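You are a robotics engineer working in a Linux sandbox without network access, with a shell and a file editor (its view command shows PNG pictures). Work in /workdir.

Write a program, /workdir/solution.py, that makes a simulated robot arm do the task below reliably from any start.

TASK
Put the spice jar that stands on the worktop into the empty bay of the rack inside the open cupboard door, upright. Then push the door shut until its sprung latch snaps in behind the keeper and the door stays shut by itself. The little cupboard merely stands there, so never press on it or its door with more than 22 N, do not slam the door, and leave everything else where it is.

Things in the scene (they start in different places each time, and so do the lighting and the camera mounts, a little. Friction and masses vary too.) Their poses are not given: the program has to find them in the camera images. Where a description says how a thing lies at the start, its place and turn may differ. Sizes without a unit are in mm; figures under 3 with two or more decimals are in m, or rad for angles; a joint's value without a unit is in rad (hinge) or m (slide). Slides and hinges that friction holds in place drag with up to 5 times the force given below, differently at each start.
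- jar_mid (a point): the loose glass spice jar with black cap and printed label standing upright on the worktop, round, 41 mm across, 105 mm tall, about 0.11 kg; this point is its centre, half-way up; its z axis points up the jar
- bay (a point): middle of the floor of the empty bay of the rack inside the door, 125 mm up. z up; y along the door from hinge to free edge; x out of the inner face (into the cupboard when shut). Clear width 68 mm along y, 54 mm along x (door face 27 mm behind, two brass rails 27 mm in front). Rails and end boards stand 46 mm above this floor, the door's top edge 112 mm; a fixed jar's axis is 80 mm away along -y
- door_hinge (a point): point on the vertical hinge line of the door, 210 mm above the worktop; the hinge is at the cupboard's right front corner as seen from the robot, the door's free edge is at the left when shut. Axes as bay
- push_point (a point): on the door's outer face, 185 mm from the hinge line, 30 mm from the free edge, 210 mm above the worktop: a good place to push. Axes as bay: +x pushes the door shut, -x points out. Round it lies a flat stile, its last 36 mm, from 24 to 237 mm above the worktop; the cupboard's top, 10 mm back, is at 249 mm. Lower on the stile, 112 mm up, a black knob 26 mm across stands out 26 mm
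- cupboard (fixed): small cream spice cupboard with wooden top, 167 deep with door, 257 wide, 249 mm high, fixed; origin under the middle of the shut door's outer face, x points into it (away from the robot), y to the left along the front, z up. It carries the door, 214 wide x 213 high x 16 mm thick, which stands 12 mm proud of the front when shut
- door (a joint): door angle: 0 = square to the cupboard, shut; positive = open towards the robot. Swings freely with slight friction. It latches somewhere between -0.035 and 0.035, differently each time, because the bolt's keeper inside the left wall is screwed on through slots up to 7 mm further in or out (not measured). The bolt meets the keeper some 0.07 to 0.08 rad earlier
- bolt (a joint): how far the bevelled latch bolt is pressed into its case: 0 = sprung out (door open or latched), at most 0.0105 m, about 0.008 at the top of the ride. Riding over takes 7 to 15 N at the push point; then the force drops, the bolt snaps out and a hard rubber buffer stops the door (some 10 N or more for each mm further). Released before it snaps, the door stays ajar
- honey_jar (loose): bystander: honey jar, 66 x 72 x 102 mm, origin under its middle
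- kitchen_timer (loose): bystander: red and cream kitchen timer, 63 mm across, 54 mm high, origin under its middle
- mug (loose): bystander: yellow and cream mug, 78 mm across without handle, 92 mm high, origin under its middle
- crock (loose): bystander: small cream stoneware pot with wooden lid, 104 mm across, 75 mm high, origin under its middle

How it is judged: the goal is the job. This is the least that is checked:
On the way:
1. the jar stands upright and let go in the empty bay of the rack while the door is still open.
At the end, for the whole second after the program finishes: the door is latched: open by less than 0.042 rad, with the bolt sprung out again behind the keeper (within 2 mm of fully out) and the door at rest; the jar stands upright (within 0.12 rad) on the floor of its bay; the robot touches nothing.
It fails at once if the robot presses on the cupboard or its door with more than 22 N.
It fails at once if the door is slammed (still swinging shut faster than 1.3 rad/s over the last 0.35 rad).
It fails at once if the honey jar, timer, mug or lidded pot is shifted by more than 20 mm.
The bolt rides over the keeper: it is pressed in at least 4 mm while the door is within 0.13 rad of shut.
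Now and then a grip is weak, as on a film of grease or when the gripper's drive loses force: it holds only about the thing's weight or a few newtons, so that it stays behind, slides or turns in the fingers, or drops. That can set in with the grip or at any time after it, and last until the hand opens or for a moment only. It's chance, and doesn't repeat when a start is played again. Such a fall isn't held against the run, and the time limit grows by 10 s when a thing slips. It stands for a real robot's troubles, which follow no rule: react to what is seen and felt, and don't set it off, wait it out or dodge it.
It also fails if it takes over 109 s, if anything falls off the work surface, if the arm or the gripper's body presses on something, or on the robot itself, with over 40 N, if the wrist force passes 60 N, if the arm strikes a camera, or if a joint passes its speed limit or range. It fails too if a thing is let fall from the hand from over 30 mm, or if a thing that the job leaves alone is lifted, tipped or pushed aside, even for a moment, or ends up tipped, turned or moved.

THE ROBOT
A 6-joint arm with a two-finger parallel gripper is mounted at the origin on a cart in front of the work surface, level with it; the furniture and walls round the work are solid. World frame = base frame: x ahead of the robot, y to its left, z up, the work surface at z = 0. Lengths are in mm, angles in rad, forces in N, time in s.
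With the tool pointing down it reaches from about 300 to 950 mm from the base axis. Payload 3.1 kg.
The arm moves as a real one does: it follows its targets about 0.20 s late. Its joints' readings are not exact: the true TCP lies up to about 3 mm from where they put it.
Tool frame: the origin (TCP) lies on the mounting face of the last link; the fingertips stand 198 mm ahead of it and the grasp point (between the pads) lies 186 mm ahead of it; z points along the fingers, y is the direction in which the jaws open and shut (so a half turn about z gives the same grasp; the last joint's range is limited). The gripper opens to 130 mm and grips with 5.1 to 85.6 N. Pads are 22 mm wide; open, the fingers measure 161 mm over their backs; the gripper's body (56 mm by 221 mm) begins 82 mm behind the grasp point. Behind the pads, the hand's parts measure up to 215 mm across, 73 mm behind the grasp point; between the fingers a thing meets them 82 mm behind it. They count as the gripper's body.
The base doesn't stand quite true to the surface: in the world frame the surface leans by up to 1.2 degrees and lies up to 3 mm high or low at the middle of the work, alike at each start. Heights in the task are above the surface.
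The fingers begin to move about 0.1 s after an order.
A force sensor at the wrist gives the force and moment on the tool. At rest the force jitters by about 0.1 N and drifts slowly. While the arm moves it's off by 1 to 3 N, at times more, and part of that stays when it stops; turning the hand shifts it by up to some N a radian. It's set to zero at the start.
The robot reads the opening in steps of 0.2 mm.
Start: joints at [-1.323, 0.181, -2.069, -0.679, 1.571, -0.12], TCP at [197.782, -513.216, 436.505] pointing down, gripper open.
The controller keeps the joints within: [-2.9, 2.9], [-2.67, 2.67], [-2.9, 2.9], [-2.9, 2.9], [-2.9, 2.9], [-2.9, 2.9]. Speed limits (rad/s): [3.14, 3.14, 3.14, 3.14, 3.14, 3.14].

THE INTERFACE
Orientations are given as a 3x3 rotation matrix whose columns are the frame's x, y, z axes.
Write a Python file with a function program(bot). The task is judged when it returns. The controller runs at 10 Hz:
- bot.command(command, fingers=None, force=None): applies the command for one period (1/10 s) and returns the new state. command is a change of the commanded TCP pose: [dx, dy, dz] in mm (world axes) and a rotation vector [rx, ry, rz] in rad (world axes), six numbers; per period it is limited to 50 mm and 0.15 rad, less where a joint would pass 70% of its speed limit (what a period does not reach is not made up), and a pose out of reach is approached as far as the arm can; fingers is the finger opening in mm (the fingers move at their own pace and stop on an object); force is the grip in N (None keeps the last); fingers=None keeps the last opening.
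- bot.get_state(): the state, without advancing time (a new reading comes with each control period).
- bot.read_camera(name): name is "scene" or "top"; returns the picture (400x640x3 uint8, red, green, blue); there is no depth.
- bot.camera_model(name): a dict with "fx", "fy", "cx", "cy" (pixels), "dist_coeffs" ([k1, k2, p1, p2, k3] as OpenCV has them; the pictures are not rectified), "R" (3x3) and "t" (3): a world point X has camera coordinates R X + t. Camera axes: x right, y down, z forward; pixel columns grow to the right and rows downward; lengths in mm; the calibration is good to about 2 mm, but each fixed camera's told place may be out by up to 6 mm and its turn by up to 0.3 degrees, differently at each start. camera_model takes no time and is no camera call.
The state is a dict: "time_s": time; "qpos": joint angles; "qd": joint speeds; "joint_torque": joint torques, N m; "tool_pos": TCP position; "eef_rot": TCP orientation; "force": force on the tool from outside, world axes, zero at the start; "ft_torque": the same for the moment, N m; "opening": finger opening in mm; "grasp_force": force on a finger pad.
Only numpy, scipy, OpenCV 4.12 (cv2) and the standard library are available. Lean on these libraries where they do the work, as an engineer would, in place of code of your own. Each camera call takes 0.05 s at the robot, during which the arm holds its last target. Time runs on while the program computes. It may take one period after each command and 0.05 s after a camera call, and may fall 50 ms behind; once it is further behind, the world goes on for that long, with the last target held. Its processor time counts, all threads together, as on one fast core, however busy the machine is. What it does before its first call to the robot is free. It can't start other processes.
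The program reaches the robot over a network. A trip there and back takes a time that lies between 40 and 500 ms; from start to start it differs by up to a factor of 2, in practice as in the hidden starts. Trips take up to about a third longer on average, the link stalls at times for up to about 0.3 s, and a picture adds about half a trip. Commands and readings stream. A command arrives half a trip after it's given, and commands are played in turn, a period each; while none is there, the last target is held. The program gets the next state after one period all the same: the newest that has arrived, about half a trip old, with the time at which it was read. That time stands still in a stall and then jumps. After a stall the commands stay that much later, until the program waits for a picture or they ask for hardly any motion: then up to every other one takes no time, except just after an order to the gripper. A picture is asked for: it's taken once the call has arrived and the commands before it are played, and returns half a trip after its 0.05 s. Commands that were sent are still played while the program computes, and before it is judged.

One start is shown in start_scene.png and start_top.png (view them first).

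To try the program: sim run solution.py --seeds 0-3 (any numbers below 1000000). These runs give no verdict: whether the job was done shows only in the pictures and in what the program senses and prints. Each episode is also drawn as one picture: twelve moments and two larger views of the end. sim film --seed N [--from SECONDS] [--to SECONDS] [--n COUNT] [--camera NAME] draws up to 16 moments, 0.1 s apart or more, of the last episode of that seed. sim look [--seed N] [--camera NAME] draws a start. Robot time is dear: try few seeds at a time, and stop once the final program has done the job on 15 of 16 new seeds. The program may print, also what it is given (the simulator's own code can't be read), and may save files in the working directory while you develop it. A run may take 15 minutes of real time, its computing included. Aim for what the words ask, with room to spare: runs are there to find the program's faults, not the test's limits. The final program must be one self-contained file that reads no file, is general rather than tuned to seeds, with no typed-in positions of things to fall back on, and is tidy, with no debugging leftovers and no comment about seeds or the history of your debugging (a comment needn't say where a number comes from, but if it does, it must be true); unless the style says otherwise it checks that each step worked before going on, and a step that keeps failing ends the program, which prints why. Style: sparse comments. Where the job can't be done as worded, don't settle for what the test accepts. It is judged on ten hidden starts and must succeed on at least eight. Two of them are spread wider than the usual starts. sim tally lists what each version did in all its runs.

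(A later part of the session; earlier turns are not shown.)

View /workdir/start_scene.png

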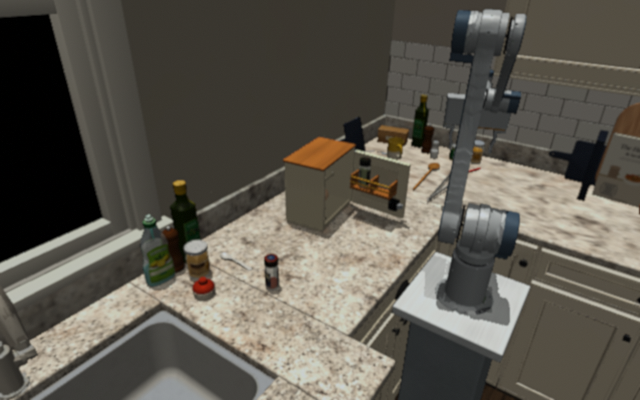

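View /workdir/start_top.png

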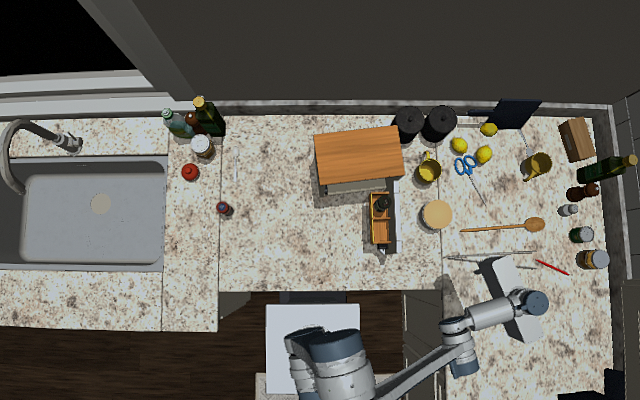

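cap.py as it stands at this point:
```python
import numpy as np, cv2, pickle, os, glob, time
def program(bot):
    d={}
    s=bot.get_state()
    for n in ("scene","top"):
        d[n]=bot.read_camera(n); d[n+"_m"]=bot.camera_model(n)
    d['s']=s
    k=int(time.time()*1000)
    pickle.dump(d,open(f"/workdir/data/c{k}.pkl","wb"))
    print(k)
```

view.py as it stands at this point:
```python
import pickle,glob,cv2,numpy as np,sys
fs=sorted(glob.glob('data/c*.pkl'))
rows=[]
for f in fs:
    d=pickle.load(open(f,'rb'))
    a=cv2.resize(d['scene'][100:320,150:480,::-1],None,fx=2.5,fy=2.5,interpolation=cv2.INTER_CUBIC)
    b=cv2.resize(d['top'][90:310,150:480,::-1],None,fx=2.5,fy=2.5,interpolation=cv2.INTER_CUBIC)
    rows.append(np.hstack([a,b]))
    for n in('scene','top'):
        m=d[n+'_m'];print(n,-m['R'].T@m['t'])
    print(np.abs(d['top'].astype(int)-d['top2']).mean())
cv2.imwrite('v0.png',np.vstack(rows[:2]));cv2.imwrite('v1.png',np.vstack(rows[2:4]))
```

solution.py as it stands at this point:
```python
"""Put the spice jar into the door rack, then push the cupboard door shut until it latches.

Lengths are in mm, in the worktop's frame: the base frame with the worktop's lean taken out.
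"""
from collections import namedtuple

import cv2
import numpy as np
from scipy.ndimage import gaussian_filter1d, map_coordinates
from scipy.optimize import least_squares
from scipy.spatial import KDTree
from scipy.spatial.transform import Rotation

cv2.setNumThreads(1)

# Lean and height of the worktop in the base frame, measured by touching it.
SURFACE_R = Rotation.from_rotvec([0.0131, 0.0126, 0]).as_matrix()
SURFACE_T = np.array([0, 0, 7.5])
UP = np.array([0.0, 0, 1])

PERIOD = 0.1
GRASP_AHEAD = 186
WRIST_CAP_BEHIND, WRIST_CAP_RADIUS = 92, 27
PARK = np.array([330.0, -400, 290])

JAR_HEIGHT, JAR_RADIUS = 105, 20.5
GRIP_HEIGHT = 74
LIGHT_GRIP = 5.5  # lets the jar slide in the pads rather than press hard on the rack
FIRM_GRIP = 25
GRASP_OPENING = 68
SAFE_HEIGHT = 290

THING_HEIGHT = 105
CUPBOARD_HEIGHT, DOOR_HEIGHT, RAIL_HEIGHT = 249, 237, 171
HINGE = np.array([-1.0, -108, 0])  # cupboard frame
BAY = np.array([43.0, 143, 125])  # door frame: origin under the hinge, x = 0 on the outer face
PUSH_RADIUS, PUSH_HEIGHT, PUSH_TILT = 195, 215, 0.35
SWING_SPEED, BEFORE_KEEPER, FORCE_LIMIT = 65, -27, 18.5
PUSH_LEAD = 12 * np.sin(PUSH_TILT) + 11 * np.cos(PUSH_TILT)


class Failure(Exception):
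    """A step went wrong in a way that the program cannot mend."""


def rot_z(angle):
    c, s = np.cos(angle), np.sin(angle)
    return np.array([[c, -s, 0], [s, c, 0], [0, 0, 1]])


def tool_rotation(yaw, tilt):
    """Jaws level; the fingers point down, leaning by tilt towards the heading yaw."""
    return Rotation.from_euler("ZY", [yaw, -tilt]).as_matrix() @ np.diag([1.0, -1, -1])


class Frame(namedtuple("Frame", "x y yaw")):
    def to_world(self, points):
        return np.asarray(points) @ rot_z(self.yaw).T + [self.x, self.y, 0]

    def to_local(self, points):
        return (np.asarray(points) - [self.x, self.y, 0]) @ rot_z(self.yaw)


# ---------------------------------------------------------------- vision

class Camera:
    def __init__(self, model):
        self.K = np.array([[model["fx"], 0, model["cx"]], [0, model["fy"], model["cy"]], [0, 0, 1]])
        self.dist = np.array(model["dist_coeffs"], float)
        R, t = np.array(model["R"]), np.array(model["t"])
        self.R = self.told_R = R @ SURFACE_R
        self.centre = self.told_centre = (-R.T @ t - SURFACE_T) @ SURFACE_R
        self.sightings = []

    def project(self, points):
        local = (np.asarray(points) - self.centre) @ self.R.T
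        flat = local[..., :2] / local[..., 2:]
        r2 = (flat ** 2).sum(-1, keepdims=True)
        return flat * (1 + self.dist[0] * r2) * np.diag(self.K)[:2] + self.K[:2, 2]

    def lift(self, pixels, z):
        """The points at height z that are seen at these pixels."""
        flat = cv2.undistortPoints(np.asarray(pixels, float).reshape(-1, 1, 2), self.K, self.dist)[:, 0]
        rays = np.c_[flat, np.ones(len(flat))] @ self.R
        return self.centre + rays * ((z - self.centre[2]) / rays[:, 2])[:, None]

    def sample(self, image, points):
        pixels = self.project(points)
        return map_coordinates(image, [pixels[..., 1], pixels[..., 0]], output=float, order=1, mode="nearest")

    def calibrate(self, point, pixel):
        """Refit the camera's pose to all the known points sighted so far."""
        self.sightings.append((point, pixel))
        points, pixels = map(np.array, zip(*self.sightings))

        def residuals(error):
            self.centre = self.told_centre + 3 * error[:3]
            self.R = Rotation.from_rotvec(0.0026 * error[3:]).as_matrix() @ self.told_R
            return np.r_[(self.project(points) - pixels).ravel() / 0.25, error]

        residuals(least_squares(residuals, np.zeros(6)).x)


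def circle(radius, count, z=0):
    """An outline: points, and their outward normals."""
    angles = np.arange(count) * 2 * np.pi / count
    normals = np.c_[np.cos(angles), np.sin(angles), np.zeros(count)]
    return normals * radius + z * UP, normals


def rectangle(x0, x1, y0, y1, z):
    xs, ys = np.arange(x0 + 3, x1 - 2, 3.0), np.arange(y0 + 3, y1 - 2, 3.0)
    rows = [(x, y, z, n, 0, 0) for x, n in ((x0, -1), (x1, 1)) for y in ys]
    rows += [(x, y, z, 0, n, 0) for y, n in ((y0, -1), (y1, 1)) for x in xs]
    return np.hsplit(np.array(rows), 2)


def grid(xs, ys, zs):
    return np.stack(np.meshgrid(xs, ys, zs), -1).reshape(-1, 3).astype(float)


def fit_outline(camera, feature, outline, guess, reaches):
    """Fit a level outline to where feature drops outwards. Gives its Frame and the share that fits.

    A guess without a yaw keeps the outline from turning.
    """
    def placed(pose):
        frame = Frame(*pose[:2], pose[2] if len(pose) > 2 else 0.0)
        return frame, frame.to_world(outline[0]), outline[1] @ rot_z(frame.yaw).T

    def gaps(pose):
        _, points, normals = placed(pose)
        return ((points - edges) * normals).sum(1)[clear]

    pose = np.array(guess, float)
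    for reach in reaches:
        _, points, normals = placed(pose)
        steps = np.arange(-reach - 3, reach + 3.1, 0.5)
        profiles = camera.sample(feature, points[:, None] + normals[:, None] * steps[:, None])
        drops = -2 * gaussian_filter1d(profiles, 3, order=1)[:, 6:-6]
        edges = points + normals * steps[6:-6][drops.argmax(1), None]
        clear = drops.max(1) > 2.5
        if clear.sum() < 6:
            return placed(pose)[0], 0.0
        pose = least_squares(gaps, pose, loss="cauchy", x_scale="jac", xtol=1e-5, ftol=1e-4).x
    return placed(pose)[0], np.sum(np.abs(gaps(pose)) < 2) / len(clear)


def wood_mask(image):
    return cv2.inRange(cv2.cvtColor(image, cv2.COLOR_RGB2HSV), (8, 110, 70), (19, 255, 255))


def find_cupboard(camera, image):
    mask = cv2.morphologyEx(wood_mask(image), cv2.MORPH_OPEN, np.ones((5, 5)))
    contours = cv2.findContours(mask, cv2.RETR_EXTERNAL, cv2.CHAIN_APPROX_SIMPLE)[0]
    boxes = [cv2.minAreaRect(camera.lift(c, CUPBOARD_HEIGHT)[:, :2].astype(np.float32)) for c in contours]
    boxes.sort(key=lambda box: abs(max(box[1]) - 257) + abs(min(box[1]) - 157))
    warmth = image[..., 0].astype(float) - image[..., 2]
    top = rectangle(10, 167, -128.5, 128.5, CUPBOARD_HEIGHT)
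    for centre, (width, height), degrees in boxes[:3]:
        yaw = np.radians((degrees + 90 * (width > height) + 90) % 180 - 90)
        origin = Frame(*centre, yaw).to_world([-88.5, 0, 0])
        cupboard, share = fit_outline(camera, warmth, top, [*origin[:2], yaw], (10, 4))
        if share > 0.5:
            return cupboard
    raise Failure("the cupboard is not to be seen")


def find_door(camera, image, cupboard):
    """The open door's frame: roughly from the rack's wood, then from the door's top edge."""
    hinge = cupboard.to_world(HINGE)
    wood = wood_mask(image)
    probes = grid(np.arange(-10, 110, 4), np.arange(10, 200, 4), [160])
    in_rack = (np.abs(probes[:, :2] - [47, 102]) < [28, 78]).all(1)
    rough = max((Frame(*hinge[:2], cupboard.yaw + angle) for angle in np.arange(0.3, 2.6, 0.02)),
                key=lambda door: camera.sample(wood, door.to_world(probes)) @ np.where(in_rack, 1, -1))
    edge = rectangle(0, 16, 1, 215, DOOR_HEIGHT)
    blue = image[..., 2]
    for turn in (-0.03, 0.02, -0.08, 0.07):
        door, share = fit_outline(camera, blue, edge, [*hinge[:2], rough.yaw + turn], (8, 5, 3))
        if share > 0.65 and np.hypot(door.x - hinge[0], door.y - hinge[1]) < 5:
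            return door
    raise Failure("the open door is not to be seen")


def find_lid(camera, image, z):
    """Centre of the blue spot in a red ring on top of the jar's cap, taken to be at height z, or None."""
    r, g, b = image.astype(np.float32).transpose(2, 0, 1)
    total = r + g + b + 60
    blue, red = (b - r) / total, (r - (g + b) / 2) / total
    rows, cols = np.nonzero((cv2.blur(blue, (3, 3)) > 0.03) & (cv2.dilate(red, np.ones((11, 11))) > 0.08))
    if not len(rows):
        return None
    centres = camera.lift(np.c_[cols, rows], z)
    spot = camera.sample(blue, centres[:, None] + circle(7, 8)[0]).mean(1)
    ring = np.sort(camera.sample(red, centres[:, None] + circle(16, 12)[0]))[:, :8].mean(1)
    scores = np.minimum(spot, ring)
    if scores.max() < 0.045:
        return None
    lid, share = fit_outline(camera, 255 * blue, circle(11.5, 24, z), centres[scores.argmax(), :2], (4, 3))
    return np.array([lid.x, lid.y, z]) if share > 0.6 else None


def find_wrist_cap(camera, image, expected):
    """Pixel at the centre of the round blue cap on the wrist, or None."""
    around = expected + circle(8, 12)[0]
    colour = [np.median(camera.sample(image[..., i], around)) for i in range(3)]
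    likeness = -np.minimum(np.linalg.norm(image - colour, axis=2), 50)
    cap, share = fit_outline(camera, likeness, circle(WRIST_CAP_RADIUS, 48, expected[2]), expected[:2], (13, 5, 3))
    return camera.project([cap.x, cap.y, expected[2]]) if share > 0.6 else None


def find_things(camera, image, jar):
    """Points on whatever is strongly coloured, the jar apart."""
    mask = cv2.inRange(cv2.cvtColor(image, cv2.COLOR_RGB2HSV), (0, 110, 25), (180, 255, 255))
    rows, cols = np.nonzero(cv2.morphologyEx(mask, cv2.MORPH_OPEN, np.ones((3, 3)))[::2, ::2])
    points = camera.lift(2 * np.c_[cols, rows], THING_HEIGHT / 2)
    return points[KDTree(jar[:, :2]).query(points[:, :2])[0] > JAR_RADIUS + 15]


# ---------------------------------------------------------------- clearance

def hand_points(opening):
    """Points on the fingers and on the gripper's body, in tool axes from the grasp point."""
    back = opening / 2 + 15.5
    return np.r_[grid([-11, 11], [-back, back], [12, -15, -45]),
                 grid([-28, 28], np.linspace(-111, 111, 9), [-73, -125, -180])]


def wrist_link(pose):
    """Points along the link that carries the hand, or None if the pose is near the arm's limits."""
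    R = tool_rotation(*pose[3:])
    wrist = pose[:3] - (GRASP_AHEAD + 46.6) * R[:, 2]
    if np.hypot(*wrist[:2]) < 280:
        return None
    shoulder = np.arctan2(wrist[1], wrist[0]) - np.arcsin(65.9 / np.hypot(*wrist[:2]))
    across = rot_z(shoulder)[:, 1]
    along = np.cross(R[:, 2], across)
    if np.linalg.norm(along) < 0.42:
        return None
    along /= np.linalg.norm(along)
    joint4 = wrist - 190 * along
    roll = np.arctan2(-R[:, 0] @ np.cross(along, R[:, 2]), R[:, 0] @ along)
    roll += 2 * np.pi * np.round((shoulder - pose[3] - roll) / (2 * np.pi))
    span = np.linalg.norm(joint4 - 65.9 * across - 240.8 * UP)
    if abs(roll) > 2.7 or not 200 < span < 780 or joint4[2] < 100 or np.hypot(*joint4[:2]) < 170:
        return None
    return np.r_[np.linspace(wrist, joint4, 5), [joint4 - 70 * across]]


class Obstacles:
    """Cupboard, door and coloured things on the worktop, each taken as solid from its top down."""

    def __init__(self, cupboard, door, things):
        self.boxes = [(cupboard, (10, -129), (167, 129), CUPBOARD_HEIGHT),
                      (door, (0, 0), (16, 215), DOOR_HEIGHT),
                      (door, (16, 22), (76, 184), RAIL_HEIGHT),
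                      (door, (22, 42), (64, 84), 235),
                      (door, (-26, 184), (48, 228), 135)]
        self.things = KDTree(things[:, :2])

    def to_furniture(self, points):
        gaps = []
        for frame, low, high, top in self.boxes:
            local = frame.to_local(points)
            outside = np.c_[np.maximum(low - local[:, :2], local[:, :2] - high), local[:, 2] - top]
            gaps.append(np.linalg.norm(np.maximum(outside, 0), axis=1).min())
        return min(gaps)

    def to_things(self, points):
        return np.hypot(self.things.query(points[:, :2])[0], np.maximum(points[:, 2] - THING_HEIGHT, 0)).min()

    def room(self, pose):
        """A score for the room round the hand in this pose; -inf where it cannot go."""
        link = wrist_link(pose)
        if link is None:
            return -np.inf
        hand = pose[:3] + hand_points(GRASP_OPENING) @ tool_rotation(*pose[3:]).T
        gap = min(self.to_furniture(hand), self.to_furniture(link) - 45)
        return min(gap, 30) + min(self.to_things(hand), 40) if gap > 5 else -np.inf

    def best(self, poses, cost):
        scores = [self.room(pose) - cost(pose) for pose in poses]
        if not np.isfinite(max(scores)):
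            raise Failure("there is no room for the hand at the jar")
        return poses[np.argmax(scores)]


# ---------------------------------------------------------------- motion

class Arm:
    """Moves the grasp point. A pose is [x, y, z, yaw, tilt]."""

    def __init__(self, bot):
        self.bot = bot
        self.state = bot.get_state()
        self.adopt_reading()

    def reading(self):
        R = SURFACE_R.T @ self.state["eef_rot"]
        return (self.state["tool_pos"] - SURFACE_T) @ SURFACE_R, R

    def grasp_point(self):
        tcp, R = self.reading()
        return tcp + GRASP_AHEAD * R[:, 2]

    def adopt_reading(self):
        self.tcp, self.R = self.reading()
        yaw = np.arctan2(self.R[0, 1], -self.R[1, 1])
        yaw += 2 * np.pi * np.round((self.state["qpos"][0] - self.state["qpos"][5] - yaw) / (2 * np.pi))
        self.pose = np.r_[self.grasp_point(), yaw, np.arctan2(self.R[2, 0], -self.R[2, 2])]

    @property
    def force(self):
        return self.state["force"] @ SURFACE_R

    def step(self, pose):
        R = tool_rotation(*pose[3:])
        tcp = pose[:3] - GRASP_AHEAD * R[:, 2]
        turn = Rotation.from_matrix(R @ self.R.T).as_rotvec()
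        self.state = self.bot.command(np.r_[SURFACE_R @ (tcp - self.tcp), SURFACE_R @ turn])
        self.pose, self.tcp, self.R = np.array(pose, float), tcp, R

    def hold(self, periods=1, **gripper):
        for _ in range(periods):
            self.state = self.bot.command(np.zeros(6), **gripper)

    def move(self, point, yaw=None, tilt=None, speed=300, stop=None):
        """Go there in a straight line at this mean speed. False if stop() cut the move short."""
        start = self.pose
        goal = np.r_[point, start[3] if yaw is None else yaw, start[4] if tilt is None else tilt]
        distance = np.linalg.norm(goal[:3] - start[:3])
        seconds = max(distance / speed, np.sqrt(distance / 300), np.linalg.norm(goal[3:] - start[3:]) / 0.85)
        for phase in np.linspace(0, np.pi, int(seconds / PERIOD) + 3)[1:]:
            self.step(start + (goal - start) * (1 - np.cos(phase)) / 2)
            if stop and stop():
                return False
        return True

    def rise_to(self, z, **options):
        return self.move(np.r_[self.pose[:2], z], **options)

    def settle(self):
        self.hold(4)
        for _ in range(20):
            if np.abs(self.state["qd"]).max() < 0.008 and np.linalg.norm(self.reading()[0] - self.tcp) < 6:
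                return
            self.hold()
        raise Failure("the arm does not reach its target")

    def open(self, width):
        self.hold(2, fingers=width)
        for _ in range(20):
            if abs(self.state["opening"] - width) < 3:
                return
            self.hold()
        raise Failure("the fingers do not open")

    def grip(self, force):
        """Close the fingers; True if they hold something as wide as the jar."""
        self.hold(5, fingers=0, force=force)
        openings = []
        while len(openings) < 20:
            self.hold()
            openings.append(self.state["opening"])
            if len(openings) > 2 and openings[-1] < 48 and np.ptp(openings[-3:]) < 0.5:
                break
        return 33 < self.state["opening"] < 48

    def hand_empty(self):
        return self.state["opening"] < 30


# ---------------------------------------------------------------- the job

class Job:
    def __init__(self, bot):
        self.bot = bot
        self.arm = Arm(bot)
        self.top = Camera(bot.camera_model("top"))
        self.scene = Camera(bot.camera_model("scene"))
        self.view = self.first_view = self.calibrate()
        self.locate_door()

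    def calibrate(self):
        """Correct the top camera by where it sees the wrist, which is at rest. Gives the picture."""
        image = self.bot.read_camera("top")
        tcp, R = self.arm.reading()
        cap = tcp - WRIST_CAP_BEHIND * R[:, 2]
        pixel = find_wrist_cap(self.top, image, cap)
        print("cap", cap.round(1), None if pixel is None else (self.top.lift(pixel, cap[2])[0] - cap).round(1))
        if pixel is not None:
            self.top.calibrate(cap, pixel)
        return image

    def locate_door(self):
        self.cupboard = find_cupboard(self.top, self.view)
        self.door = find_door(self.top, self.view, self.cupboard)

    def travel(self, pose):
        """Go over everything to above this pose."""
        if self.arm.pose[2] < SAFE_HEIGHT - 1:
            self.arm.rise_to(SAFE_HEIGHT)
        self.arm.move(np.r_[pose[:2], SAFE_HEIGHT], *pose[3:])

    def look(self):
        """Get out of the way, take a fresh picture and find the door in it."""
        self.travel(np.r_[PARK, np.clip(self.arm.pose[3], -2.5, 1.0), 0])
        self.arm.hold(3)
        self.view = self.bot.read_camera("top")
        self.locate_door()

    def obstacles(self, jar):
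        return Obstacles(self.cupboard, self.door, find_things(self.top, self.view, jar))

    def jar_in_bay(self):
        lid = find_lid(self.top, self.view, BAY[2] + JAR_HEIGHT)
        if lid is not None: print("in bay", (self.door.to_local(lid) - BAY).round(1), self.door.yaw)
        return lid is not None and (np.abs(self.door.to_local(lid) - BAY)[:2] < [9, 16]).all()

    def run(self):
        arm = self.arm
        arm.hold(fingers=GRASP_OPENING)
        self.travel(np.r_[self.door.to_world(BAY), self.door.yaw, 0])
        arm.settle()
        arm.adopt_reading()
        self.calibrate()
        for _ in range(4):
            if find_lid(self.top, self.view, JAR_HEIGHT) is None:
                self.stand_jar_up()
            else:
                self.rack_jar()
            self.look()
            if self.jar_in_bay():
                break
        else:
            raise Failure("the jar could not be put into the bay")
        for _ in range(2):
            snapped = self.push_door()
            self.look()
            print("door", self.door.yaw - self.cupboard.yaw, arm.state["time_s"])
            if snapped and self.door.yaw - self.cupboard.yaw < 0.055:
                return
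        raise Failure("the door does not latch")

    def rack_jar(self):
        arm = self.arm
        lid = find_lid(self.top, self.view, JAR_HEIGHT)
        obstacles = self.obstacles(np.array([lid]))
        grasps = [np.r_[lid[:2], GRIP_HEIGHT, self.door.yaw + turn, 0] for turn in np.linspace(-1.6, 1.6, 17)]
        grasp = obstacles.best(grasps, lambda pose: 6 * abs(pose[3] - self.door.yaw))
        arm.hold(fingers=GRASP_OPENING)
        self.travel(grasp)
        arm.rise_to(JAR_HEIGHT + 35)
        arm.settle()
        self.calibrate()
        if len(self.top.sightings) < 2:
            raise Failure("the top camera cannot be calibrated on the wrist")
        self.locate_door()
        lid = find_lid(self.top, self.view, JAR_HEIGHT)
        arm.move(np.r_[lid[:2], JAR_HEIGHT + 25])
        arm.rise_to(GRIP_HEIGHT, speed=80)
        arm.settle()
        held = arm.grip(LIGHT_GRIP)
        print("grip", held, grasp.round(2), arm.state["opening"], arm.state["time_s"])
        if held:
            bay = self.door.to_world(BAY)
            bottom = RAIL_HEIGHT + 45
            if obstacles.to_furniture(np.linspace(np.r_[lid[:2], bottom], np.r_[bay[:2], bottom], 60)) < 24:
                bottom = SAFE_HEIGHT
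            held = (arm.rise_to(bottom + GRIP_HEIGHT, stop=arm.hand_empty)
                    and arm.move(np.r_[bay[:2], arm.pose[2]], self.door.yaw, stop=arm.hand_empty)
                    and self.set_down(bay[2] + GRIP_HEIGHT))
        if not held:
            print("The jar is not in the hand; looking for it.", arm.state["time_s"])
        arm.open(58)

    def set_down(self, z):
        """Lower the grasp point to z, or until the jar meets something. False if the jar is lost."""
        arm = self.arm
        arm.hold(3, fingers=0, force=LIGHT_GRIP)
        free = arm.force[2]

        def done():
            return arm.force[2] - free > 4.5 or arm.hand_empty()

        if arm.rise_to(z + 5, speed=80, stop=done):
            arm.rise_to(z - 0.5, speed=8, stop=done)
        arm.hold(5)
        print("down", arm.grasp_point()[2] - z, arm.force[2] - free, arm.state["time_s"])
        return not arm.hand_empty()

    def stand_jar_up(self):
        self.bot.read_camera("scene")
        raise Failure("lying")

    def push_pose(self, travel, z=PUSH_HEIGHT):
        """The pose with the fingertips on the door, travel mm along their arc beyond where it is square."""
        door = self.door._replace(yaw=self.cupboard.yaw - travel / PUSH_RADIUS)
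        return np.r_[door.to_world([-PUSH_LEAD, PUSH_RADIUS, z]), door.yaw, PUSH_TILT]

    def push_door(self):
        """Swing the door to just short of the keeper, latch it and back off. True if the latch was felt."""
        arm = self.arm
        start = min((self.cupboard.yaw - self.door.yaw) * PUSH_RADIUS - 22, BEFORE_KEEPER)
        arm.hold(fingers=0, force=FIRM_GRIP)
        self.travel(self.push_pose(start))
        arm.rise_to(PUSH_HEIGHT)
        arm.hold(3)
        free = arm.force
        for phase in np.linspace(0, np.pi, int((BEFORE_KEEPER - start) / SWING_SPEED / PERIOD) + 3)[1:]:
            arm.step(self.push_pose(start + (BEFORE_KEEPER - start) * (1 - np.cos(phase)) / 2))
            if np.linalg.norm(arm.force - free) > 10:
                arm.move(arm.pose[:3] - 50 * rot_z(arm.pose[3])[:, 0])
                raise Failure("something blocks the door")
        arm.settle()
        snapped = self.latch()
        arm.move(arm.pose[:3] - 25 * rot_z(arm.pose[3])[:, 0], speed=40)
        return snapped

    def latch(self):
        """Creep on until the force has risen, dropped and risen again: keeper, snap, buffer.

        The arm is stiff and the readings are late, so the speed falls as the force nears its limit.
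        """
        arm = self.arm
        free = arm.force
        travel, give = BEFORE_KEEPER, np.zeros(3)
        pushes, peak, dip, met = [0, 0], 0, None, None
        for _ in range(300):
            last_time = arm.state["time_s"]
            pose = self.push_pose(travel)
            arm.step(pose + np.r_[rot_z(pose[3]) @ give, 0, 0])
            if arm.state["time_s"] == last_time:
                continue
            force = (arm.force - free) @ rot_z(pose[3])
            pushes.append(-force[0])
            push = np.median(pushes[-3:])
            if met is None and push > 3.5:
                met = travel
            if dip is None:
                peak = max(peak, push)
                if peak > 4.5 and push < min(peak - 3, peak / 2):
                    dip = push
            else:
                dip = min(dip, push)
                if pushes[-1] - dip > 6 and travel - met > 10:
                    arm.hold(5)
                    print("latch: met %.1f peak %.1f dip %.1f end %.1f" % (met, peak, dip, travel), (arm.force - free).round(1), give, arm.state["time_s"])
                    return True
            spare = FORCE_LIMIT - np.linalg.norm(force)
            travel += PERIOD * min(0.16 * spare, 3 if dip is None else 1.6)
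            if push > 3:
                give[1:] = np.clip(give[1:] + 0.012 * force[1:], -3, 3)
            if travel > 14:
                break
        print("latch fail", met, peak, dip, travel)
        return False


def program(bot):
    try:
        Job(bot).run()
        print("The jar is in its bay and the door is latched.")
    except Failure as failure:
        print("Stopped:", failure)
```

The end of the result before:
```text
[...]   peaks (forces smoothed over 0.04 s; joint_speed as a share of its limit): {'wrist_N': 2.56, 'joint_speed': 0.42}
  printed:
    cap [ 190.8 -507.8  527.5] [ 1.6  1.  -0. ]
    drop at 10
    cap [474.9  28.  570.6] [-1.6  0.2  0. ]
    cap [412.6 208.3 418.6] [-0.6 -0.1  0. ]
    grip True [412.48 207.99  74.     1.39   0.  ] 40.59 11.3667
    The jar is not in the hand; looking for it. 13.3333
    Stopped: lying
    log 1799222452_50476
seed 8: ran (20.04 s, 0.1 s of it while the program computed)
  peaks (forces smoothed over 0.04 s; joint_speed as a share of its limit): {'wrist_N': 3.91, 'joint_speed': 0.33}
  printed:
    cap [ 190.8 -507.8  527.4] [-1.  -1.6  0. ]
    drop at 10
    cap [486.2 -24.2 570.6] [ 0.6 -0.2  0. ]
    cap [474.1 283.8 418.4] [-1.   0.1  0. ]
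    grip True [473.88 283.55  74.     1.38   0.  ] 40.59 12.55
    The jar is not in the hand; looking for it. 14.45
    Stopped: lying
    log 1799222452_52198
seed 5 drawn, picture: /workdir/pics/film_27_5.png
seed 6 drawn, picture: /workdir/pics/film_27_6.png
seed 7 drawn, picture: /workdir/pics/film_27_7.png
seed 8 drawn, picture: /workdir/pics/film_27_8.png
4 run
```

```bash
cd /workdir; cat > g8.py <<'E'
import pickle,numpy as np,glob,cv2
out=[]
for f in sorted(glob.glob('data/r1799222452*.pkl')):
    d=pickle.load(open(f,'rb'))
    a=d['pics'][-2][1][110:310,150:450,::-1];b=d['pics'][-1][1][150:350,150:450,::-1]
    out.append(cv2.resize(np.hstack([a,b]),None,fx=2.4,fy=2.4,interpolation=cv2.INTER_CUBIC))
cv2.imwrite('v0.png',np.vstack(out))
E
python3 g8.py
```

View /workdir/v0.png

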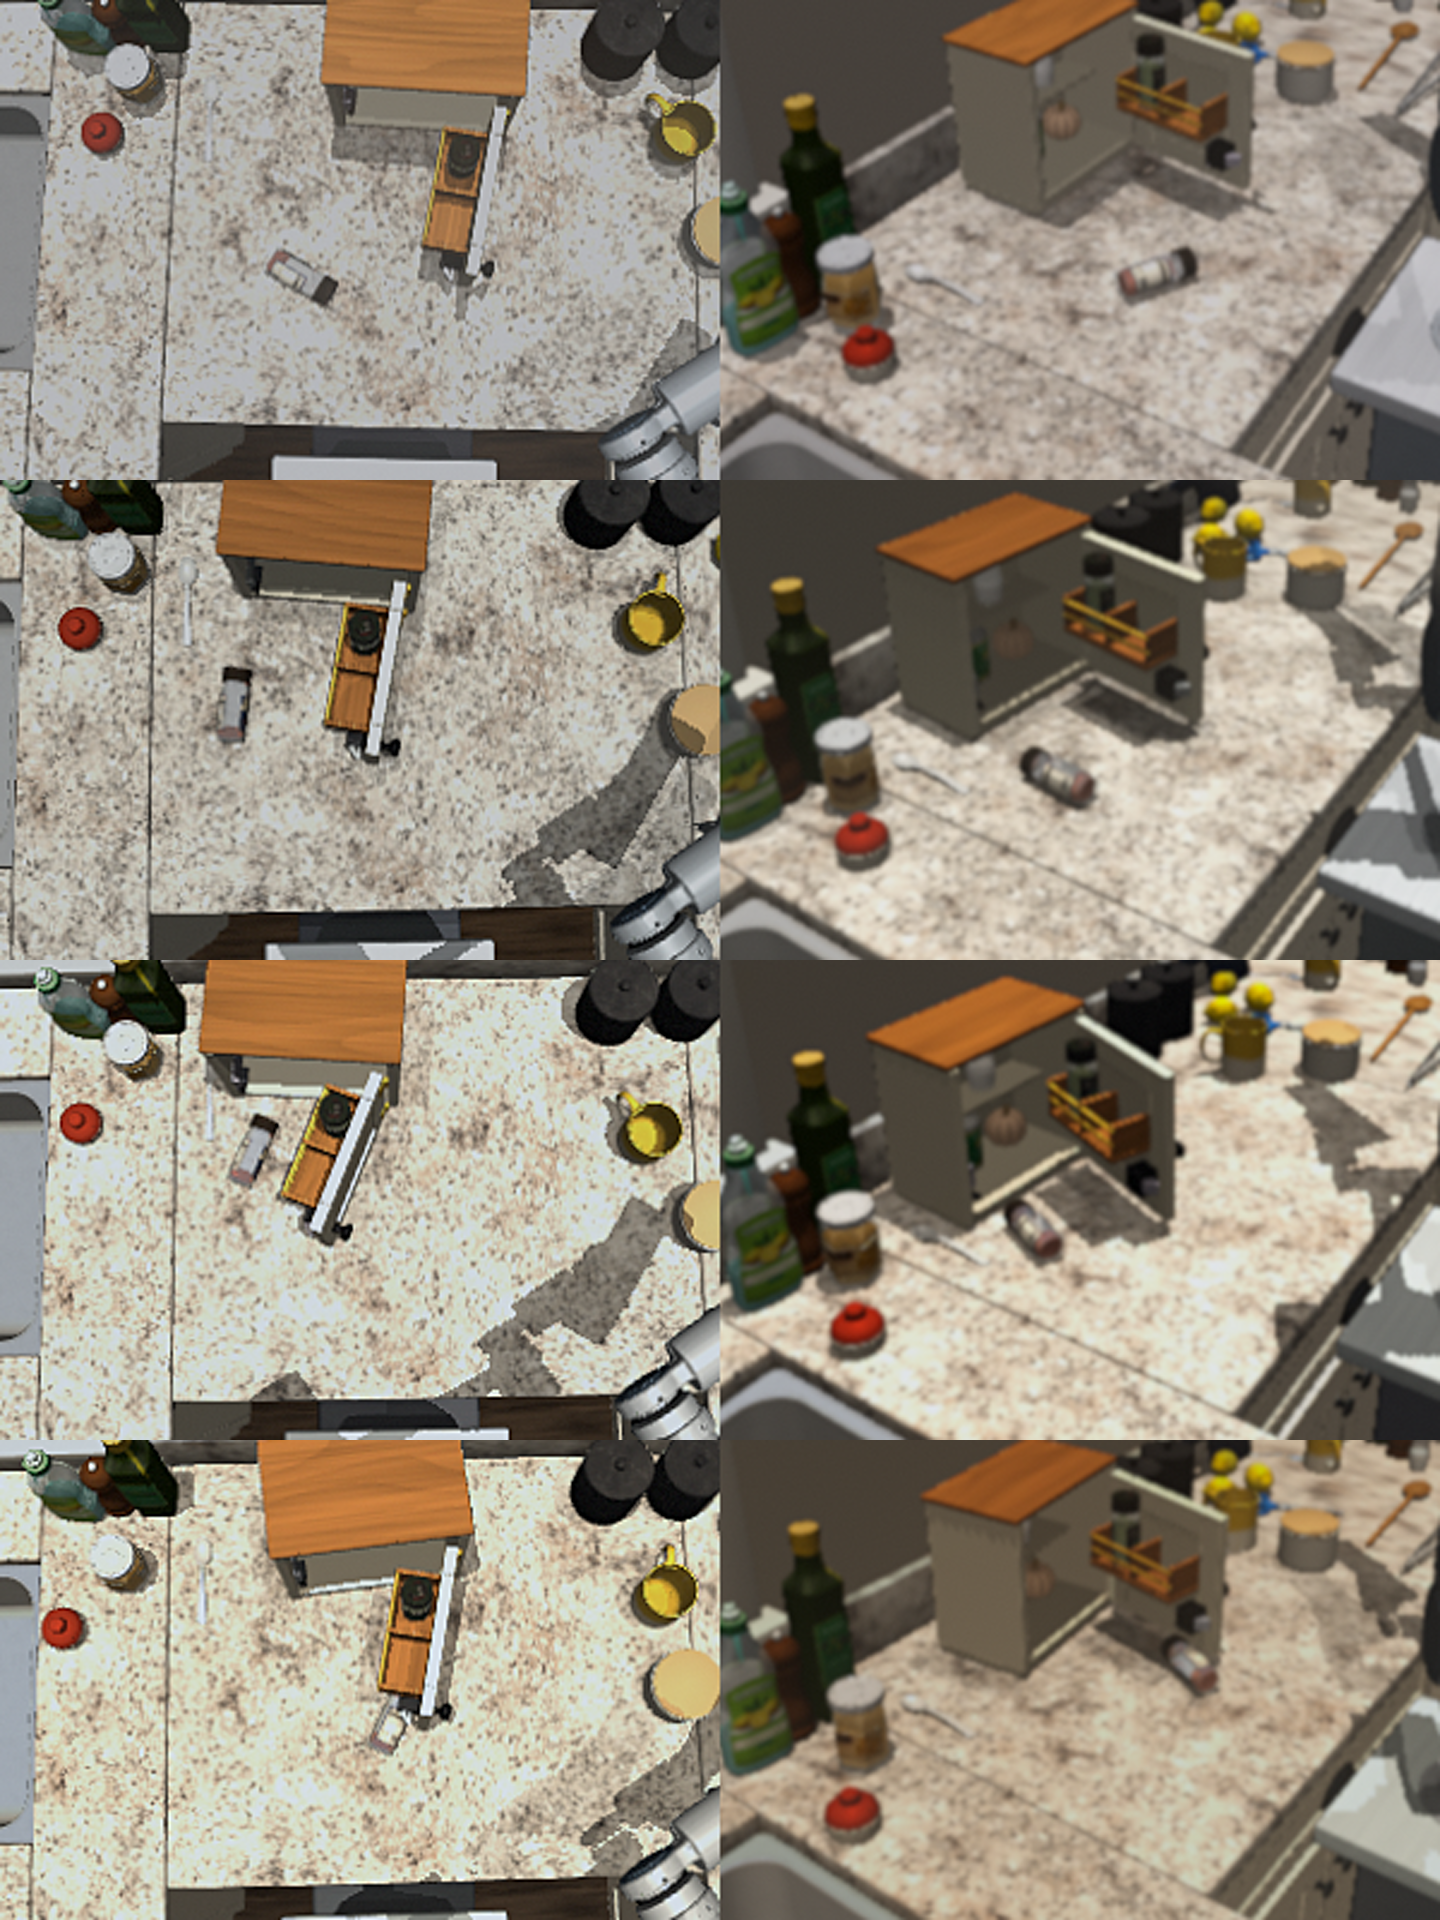

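```bash
cd /workdir; python3 - <<'E'
s=open('solution.py').read()
def rep(a,b):
    global s
    assert s.count(a)==1,(a,s.count(a)); s=s.replace(a,b)
def between(a,b,new):
    global s
    i=s.index(a);j=s.index(b,i); s=s[:i]+new+s[j:]
rep("import least_squares","import least_squares, minimize")
between("def find_door(","def find_lid(",'''def find_door(camera, image, cupboard):
    """The door's frame, from its top edge. The rack's wood tells roughly where to look if it is open."""
    hinge = cupboard.to_world(HINGE)
    wood = wood_mask(image)
    probes = grid(np.arange(-10, 110, 4), np.arange(10, 200, 4), [160])
    in_rack = (np.abs(probes[:, :2] - [47, 102]) < [28, 78]).all(1)
    rough = max(cupboard.yaw + np.arange(0.5, 2.6, 0.02), key=lambda yaw: np.where(in_rack, 1, -1)
                @ camera.sample(wood, Frame(*hinge[:2], yaw).to_world(probes)))
    edge = rectangle(0, 16, 1, 215, DOOR_HEIGHT)
    guesses = [rough + turn for turn in (-0.03, 0.02, -0.08, 0.07)] + list(cupboard.yaw + np.arange(0, 0.5, 0.07))
    for yaw in guesses:
        door, share = fit_outline(camera, image[..., 2], edge, [*hinge[:2], yaw], (8, 5, 3))
        if share > 0.65 and np.hypot(door.x - hinge[0], door.y - hinge[1]) < 5:
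            return door
    raise Failure("the door is not to be seen")


''')
rep("def find_wrist_cap(",'''def find_lying_jar(camera, image, before):
    """Frame at the middle of the fallen jar, x from cap to foot, or None. before shows the same scene earlier."""
    new, old = (cv2.cvtColor(picture, cv2.COLOR_RGB2GRAY).astype(np.float32) for picture in (image, before))

    def local(values):
        return cv2.GaussianBlur(values, (0, 0), 1.3)

    # A shadow keeps the worktop's speckles; the jar hides them.
    a, b = (np.log(grey + 20) - local(np.log(grey + 20)) for grey in (new, old))
    match = local(a * b) / np.sqrt(local(a * a) * local(b * b) + 1e-8)
    changed = np.clip(local(np.abs(new - old)) / 12 - 0.3, 0, 1)
    hidden = changed * np.clip(1.2 - 1.5 * match, 0, 1)
    black = np.clip((0.55 - new / np.percentile(old, 75)) / 0.2, 0, 1) * changed

    body = grid(np.linspace(-48, 48, 13), np.linspace(-16, 16, 5), [JAR_RADIUS])
    cap = grid([-48, -42, -36], np.linspace(-14, 14, 5), [JAR_RADIUS])
    around = rectangle(-61, 61, -29, 29, JAR_RADIUS)[0][::3]
    beside_cap = np.r_[grid([-60, -20], [-12, 0, 12], [JAR_RADIUS]), grid([-48, -38], [-28, 28], [JAR_RADIUS])]

    def misfit(poses):
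        x, y, yaw = np.atleast_2d(poses).T
        turns = Rotation.from_euler("z", yaw[:, None]).as_matrix().transpose(0, 2, 1)

        def mean(values, points):
            return camera.sample(values, points @ turns + np.c_[x, y, 0 * x][:, None]).mean(1)

        return (0.6 * mean(hidden, around) - mean(hidden, body)
                + 0.3 * mean(black, beside_cap) - 0.6 * mean(black, cap))

    blobs = cv2.blur(black, (5, 5))
    rows, cols = np.nonzero((blobs > 0.5) & (blobs + 1e-3 > cv2.dilate(blobs, np.ones((5, 5)))))
    if not len(rows):
        return None
    caps = camera.lift(np.c_[cols, rows][::1 + len(rows) // 60], JAR_RADIUS)
    poses = np.array([[x + 42 * np.cos(yaw), y + 42 * np.sin(yaw), yaw]
                      for x, y, _ in caps for yaw in np.arange(-np.pi, np.pi, 0.13)])
    start = poses[misfit(poses).argmin()]
    best = minimize(lambda pose: misfit(pose)[0], start, method="Nelder-Mead",
                    options={"initial_simplex": np.vstack([start, start + np.diag([4, 4, 0.1])]),
                             "xatol": 0.1, "fatol": 1e-3})
    print("lying", best.x.round(2), round(best.fun, 2), len(rows))
    return Frame(*best.x) if best.fun < -0.75 else None


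def find_wrist_cap(''')
open('solution.py','w').write(s)
E
cat > g9.py <<'E'
import pickle,numpy as np,glob,cv2,time,sys
from solution import *
out=[]
for f in sorted(glob.glob(sys.argv[1])):
    d=pickle.load(open(f,'rb'));c=Camera(d['m']['top']);T=[p[1] for p in d['pics'] if p[0]=='top'];im=T[int(sys.argv[2])]
    t=time.time();j=find_lying_jar(c,im,T[0]);print(f,time.time()-t)
    if j is None: continue
    u,v=c.project(j.to_world([0,0,20])).astype(int)
    cr=cv2.resize(im[v-35:v+35,u-35:u+35,::-1],None,fx=6,fy=6,interpolation=0).copy()
    for p in c.project(j.to_world(np.r_[rectangle(-52.5,52.5,-20.5,20.5,20.5)[0],[[-42,0,20]]])): cv2.circle(cr,tuple(((p-[u-35,v-35]+.5)*6).astype(int).tolist()),1,(0,255,0),-1)
    out.append(cr)
while len(out)%4: out.append(out[0]*0)
cv2.imwrite('v0.png',np.vstack([np.hstack(out[i:i+4]) for i in range(0,len(out),4)]))
E
python3 g9.py 'data/r1799222452*' -1
python3 - <<'E'
import pickle,numpy as np,glob,time
from solution import *
for f in sorted(glob.glob('data/r17992223*.pkl')):
    d=pickle.load(open(f,'rb'));c=Camera(d['m']['top']);im=d['pics'][-1][1]
    cu=find_cupboard(c,im);t=time.time();print(f,(find_door(c,im,cu).yaw-cu.yaw)*-195,time.time()-t)
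E
```

View /workdir/v0.png

```text
lying [404.55 123.14   1.08] -1.37 96
data/r1799222452_50453.pkl 0.06195354461669922
lying [489.58 199.46  -3.16] -1.32 987
data/r1799222452_50476.pkl 0.06172823905944824
lying [554.75 202.06   2.75] -1.4 615
data/r1799222452_51887.pkl 0.06280899047851562
lying [ 451.76 -621.45   -1.59] -1.07 487
data/r1799222452_52198.pkl 0.06731629371643066
data/r1799222374_51230.pkl -1.7865246721982522 0.061312198638916016
data/r1799222376_50816.pkl -3.286227474159786 0.05191302299499512
Traceback (most recent call last):
  File "<stdin>", line 5, in <module>
  File "/workdir/solution.py", line 183, in find_door
    raise Failure("the door is not to be seen")
solution.Failure: the door is not to be seen
```

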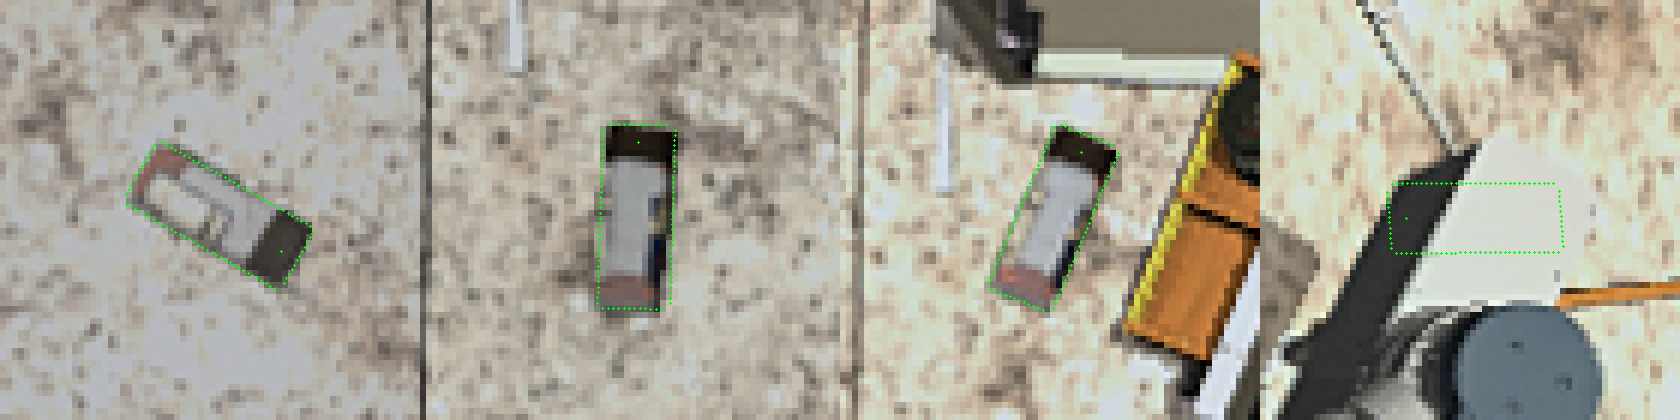

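```bash
cd /workdir; cat > ed.py <<'E'
s=open('solution.py').read()
def rep(a,b):
    global s
    assert s.count(a)==1,(a,s.count(a)); s=s.replace(a,b)
def between(a,b,new):
    global s
    i=s.index(a);j=s.index(b,i); s=s[:i]+new+s[j:]
def save(): open('solution.py','w').write(s)
E
python3 - <<'E'
from ed import *
between('''    edge = rectangle(0, 16''','''        if share > 0.65 and''','''    edge = rectangle(0, 16, 1, 215, DOOR_HEIGHT)
    outer_edge = [part[edge[1][:, 0] <= 0] for part in edge]
    guesses = [(edge, rough + turn) for turn in (-0.03, 0.02, -0.08, 0.07)]
    guesses += [(outer_edge, cupboard.yaw + angle) for angle in np.arange(0, 0.5, 0.06)]
    for outline, yaw in guesses:
        door, share = fit_outline(camera, image[..., 2], outline, [*hinge[:2], yaw], (8, 5, 3))
''')
rep('''        self.scene = Camera(bot.camera_model("scene"))
        self.view = self.first_view = self.calibrate()
''','''        self.travel(PARK)
        self.arm.settle()
        self.arm.adopt_reading()
        self.view = self.first_view = self.calibrate()
''')
rep("PARK = np.array([330.0, -400, 290])\n","SAFE_HEIGHT = 290\nPARK = np.array([330.0, -400, SAFE_HEIGHT, 0.6, 0])\n")
rep("GRASP_OPENING = 68\nSAFE_HEIGHT = 290\n","GRASP_OPENING = 68\n")
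rep("self.travel(np.r_[PARK, np.clip(self.arm.pose[3], -2.5, 1.0), 0])","self.travel(PARK)")
rep('''        arm.settle()
        arm.adopt_reading()
        self.calibrate()
        for _''','''        arm.settle()
        self.calibrate()
        self.home = find_lid(self.top, self.view, JAR_HEIGHT)
        if self.home is None:
            raise Failure("the jar is not to be seen")
        for _''')
rep("for _ in range(4):\n            if find_lid","for _ in range(5):\n            if find_lid")
between("    def room(self, pose):","# ---------------------------------------------------------------- motion",'''    def room(self, pose, opening=GRASP_OPENING):
        """A score for the room round the hand in this pose; -inf where it cannot go."""
        link = wrist_link(pose)
        if link is None:
            return -np.inf
        hand = pose[:3] + hand_points(opening) @ tool_rotation(*pose[3:]).T
        gap = min(self.to_furniture(hand), self.to_furniture(link) - 45)
        return min(gap, 30) + min(self.to_things(hand), 40) if gap > 6 else -np.inf

    def best(self, poses, cost, opening=GRASP_OPENING):
        """The pose with the most room for its cost, or None if none will do."""
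        scores = [self.room(pose, opening) - cost(pose) for pose in poses]
        return poses[np.argmax(scores)] if np.isfinite(max(scores)) else None


def headings(yaw):
    """All the hand's yaws that give the same grasp."""
    return [yaw + half_turns * np.pi for half_turns in range(-2, 3) if abs(yaw + half_turns * np.pi) < 3.6]


''')
rep('''        arm.hold(fingers=GRASP_OPENING)
        self.travel(grasp)
''','''        if grasp is None:
            raise Failure("there is no room for the hand at the jar")
        arm.hold(fingers=GRASP_OPENING)
        self.travel(grasp)
''')
rep('''    def grip(self, force):
        """Close the fingers; True if they hold something as wide as the jar."""''','''    def grip(self, force, width=2 * JAR_RADIUS):
        """Close the fingers; True if they hold something about this wide."""''')
rep("openings[-1] < 48 and","openings[-1] < width + 7 and")
rep('return 33 < self.state["opening"] < 48','return abs(self.state["opening"] - width) < 7')
between("    def stand_jar_up(self):","    def push_pose",'''    def stand_jar_up(self):
        """Take the fallen jar with the hand leaning over its cap, and swing it upright where it first stood."""
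        jar = find_lying_jar(self.top, self.view, self.first_view)
        if jar is None:
            raise Failure("the jar has fallen out of sight")
        obstacles = self.obstacles(jar.to_world(grid(np.arange(-50, 51, 10), [0], [0])))
        plan = self.plan_standing(jar, obstacles)
        if plan is None:
            jar = self.pull_jar_clear(jar, obstacles)
            plan = jar and self.plan_standing(jar, obstacles)
        print("plan", plan, self.arm.state["time_s"])
        if plan:
            self.shift_jar(*plan, GRASP_OPENING, 2 * JAR_RADIUS)

    def plan_standing(self, jar, obstacles):
        """Poses to take the lying jar and to set it on its foot, or None."""
        middle = jar.to_world([-8, 0, JAR_RADIUS + 2])
        for lean in (0.65, 0.5, 0.35):
            grasps = [np.r_[middle, yaw, lean * np.sign(np.cos(yaw - jar.yaw))] for yaw in headings(jar.yaw)]
            grasp = obstacles.best(grasps, lambda pose: abs(pose[3]))
            if grasp is not None:
                tilt = grasp[4] - np.sign(grasp[4]) * np.pi / 2
                stands = [np.r_[spot[:2], JAR_HEIGHT / 2 + 5, yaw, tilt]
                          for spot in (self.home, middle) for yaw in np.arange(-3, 3, 0.2)]
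                stand = obstacles.best(stands, lambda pose: 4 * abs(pose[3] - grasp[3]))
                if stand is not None:
                    return grasp, stand
        return None

    def pull_jar_clear(self, jar, obstacles):
        """Move the lying jar out of a tight spot, by its sides or its ends. Gives its new Frame, or None."""
        by_sides = [np.r_[jar.to_world([x, 0, JAR_RADIUS + 2]), yaw, tilt] for x in (-35, 0, 35)
                    for yaw in headings(jar.yaw) for tilt in np.linspace(-0.9, 0.9, 7)]
        by_ends = [np.r_[jar.to_world([0, 0, JAR_RADIUS + 2]), yaw, tilt]
                   for yaw in headings(jar.yaw + np.pi / 2) for tilt in np.linspace(-0.9, 0.9, 7)]
        for grasps, opening, width in ((by_sides, GRASP_OPENING, 2 * JAR_RADIUS), (by_ends, 129, JAR_HEIGHT)):
            grasp = obstacles.best(grasps, lambda pose: 10 * abs(pose[4]), opening)
            if grasp is None:
                continue
            for turn in sorted(np.arange(-3, 3, 0.3), key=abs):
                clear = Frame(*self.home[:2], jar.yaw + turn)
                place = np.r_[clear.to_world(jar.to_local(grasp[:3])), grasp[3] + turn, grasp[4]]
                if obstacles.room(place, opening) > 45 and self.plan_standing(clear, obstacles):
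                    print("pull", grasp.round(2), place.round(2))
                    return clear if self.shift_jar(grasp, place, opening, width) else None
        raise Failure("the jar has fallen where the hand cannot get at it")

    def shift_jar(self, grasp, place, opening, width):
        """Take the jar in one pose and let go of it in the other. False if it got away."""
        arm = self.arm
        arm.hold(fingers=opening, force=FIRM_GRIP)
        self.travel(grasp)
        arm.rise_to(grasp[2] + 50, speed=250)
        arm.hold(3)
        free = arm.force
        held = arm.rise_to(grasp[2], speed=45, stop=lambda: np.linalg.norm(arm.force - free) > 8)
        if held:
            arm.settle()
            between = np.linspace(grasp, place, 12)
            height = next((z for z in (130, 190) if self.obstacles(between).carries(between, z)), SAFE_HEIGHT + 40)
            held = (arm.grip(FIRM_GRIP, width)
                    and arm.rise_to(height, stop=arm.hand_empty)
                    and arm.move(np.r_[place[:2], height], *place[3:], stop=arm.hand_empty)
                    and self.set_down(place[2]))
        print("shift", held, arm.state["time_s"])
        arm.open(opening)
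        arm.rise_to(arm.pose[2] + 60, speed=150)
        return held

''')
rep('''    def best(self, poses''','''    def carries(self, poses, z):
        """Whether hand and jar can pass through these poses at height z."""
        poses = np.c_[poses[:, :2], np.full(len(poses), z), poses[:, 3:]]
        return self.to_furniture(poses[:, :3]) > 75 and all(self.room(pose) > 50 for pose in poses)

    def best(self, poses''')
rep("self.obstacles(between).carries(between, z)","obstacles.carries(between, z)")
rep("def shift_jar(self, grasp, place, opening, width)","def shift_jar(self, grasp, place, opening, width, obstacles)")
rep("GRASP_OPENING, 2 * JAR_RADIUS)\n\n","GRASP_OPENING, 2 * JAR_RADIUS, obstacles)\n\n")
rep("place, opening, width) else","place, opening, width, obstacles) else")
rep("0.012 * force","0.02 * force")
save()
E
python3 - <<'E'
import pickle,numpy as np,glob,time
from solution import *
for f in sorted(glob.glob('data/r17992223*.pkl')):
    d=pickle.load(open(f,'rb'));c=Camera(d['m']['top']);im=d['pics'][-1][1]
    cu=find_cupboard(c,im);t=time.time();print(f,(find_door(c,im,cu).yaw-cu.yaw)*-195,time.time()-t)
# planner coverage over random lying poses
rng=np.random.default_rng(0)
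from collections import Counter
import io,contextlib
C=Counter();tm=0
for f in sorted(glob.glob('data/c*.pkl')):
    d=pickle.load(open(f,'rb'));J=Job.__new__(Job);J.top=Camera(d['top_m']);J.view=d['top'];J.locate_door();J.home=find_lid(J.top,J.view,105)
    J.shift_jar=lambda *a:True
    ob=J.obstacles(np.array([J.home]));bay=J.door.to_world(BAY)
    for i in range(8):
        p=J.home+(bay-J.home)*rng.uniform(0,.8)+rng.normal(0,50,3);jar=Frame(p[0],p[1],rng.uniform(-3.14,3.14));t=time.time()
        if J.plan_standing(jar,ob): C['direct']+=1
        else:
            try:
                with contextlib.redirect_stdout(io.StringIO()): J.pull_jar_clear(jar,ob)
                C['pull']+=1
            except Failure: C['no']+=1;print(J.door.to_local(p)[:2].round(),round(jar.yaw-J.door.yaw,1),p[:2].round())
        tm=max(tm,time.time()-t)
print(C,tm)
E
```

```text
data/r1799222374_51230.pkl 2.469624369467253 0.044161319732666016
data/r1799222376_50816.pkl -4.409102529666055 0.04706835746765137
data/r1799222377_53173.pkl 1.954709209159463 0.04349017143249512
data/r1799222396_49332.pkl -0.9936392845963671 0.04615187644958496
[179. 119.] 1.5 [549. 131.]
[ 23. 130.] 0.2 [486. -11.]
[125.  60.] 1.4 [557. 111.]
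[ 68. 125.] -2.2 [484. -38.]
[124. 175.] -0.5 [493. 188.]
[ 63. 116.] -3.9 [525. 110.]
[125. 117.] -1.4 [547. 167.]
[ 97. 185.] -3.9 [473. 167.]
[ 35. 207.] 0.8 [430. 118.]
[120. 208.] 1.2 [422.   1.]
[101. 159.] 1.3 [470.  88.]
[ 62. 192.] -1.7 [430.  10.]
[ 73. 107.] -0.5 [531. -10.]
[ 18. 209.] -3.4 [420. -43.]
[ 55. 195.] -3.1 [441.  -9.]
[97. 89.] -0.3 [554.   8.]
[156. 152.] -0.5 [496.  87.]
[ 40. 212.] -3.3 [416. -16.]
[114. 125.] -4.1 [500. 141.]
[111.  97.] -2.2 [540. -23.]
Counter({'direct': 55, 'pull': 53, 'no': 20}) 0.05353093147277832
```

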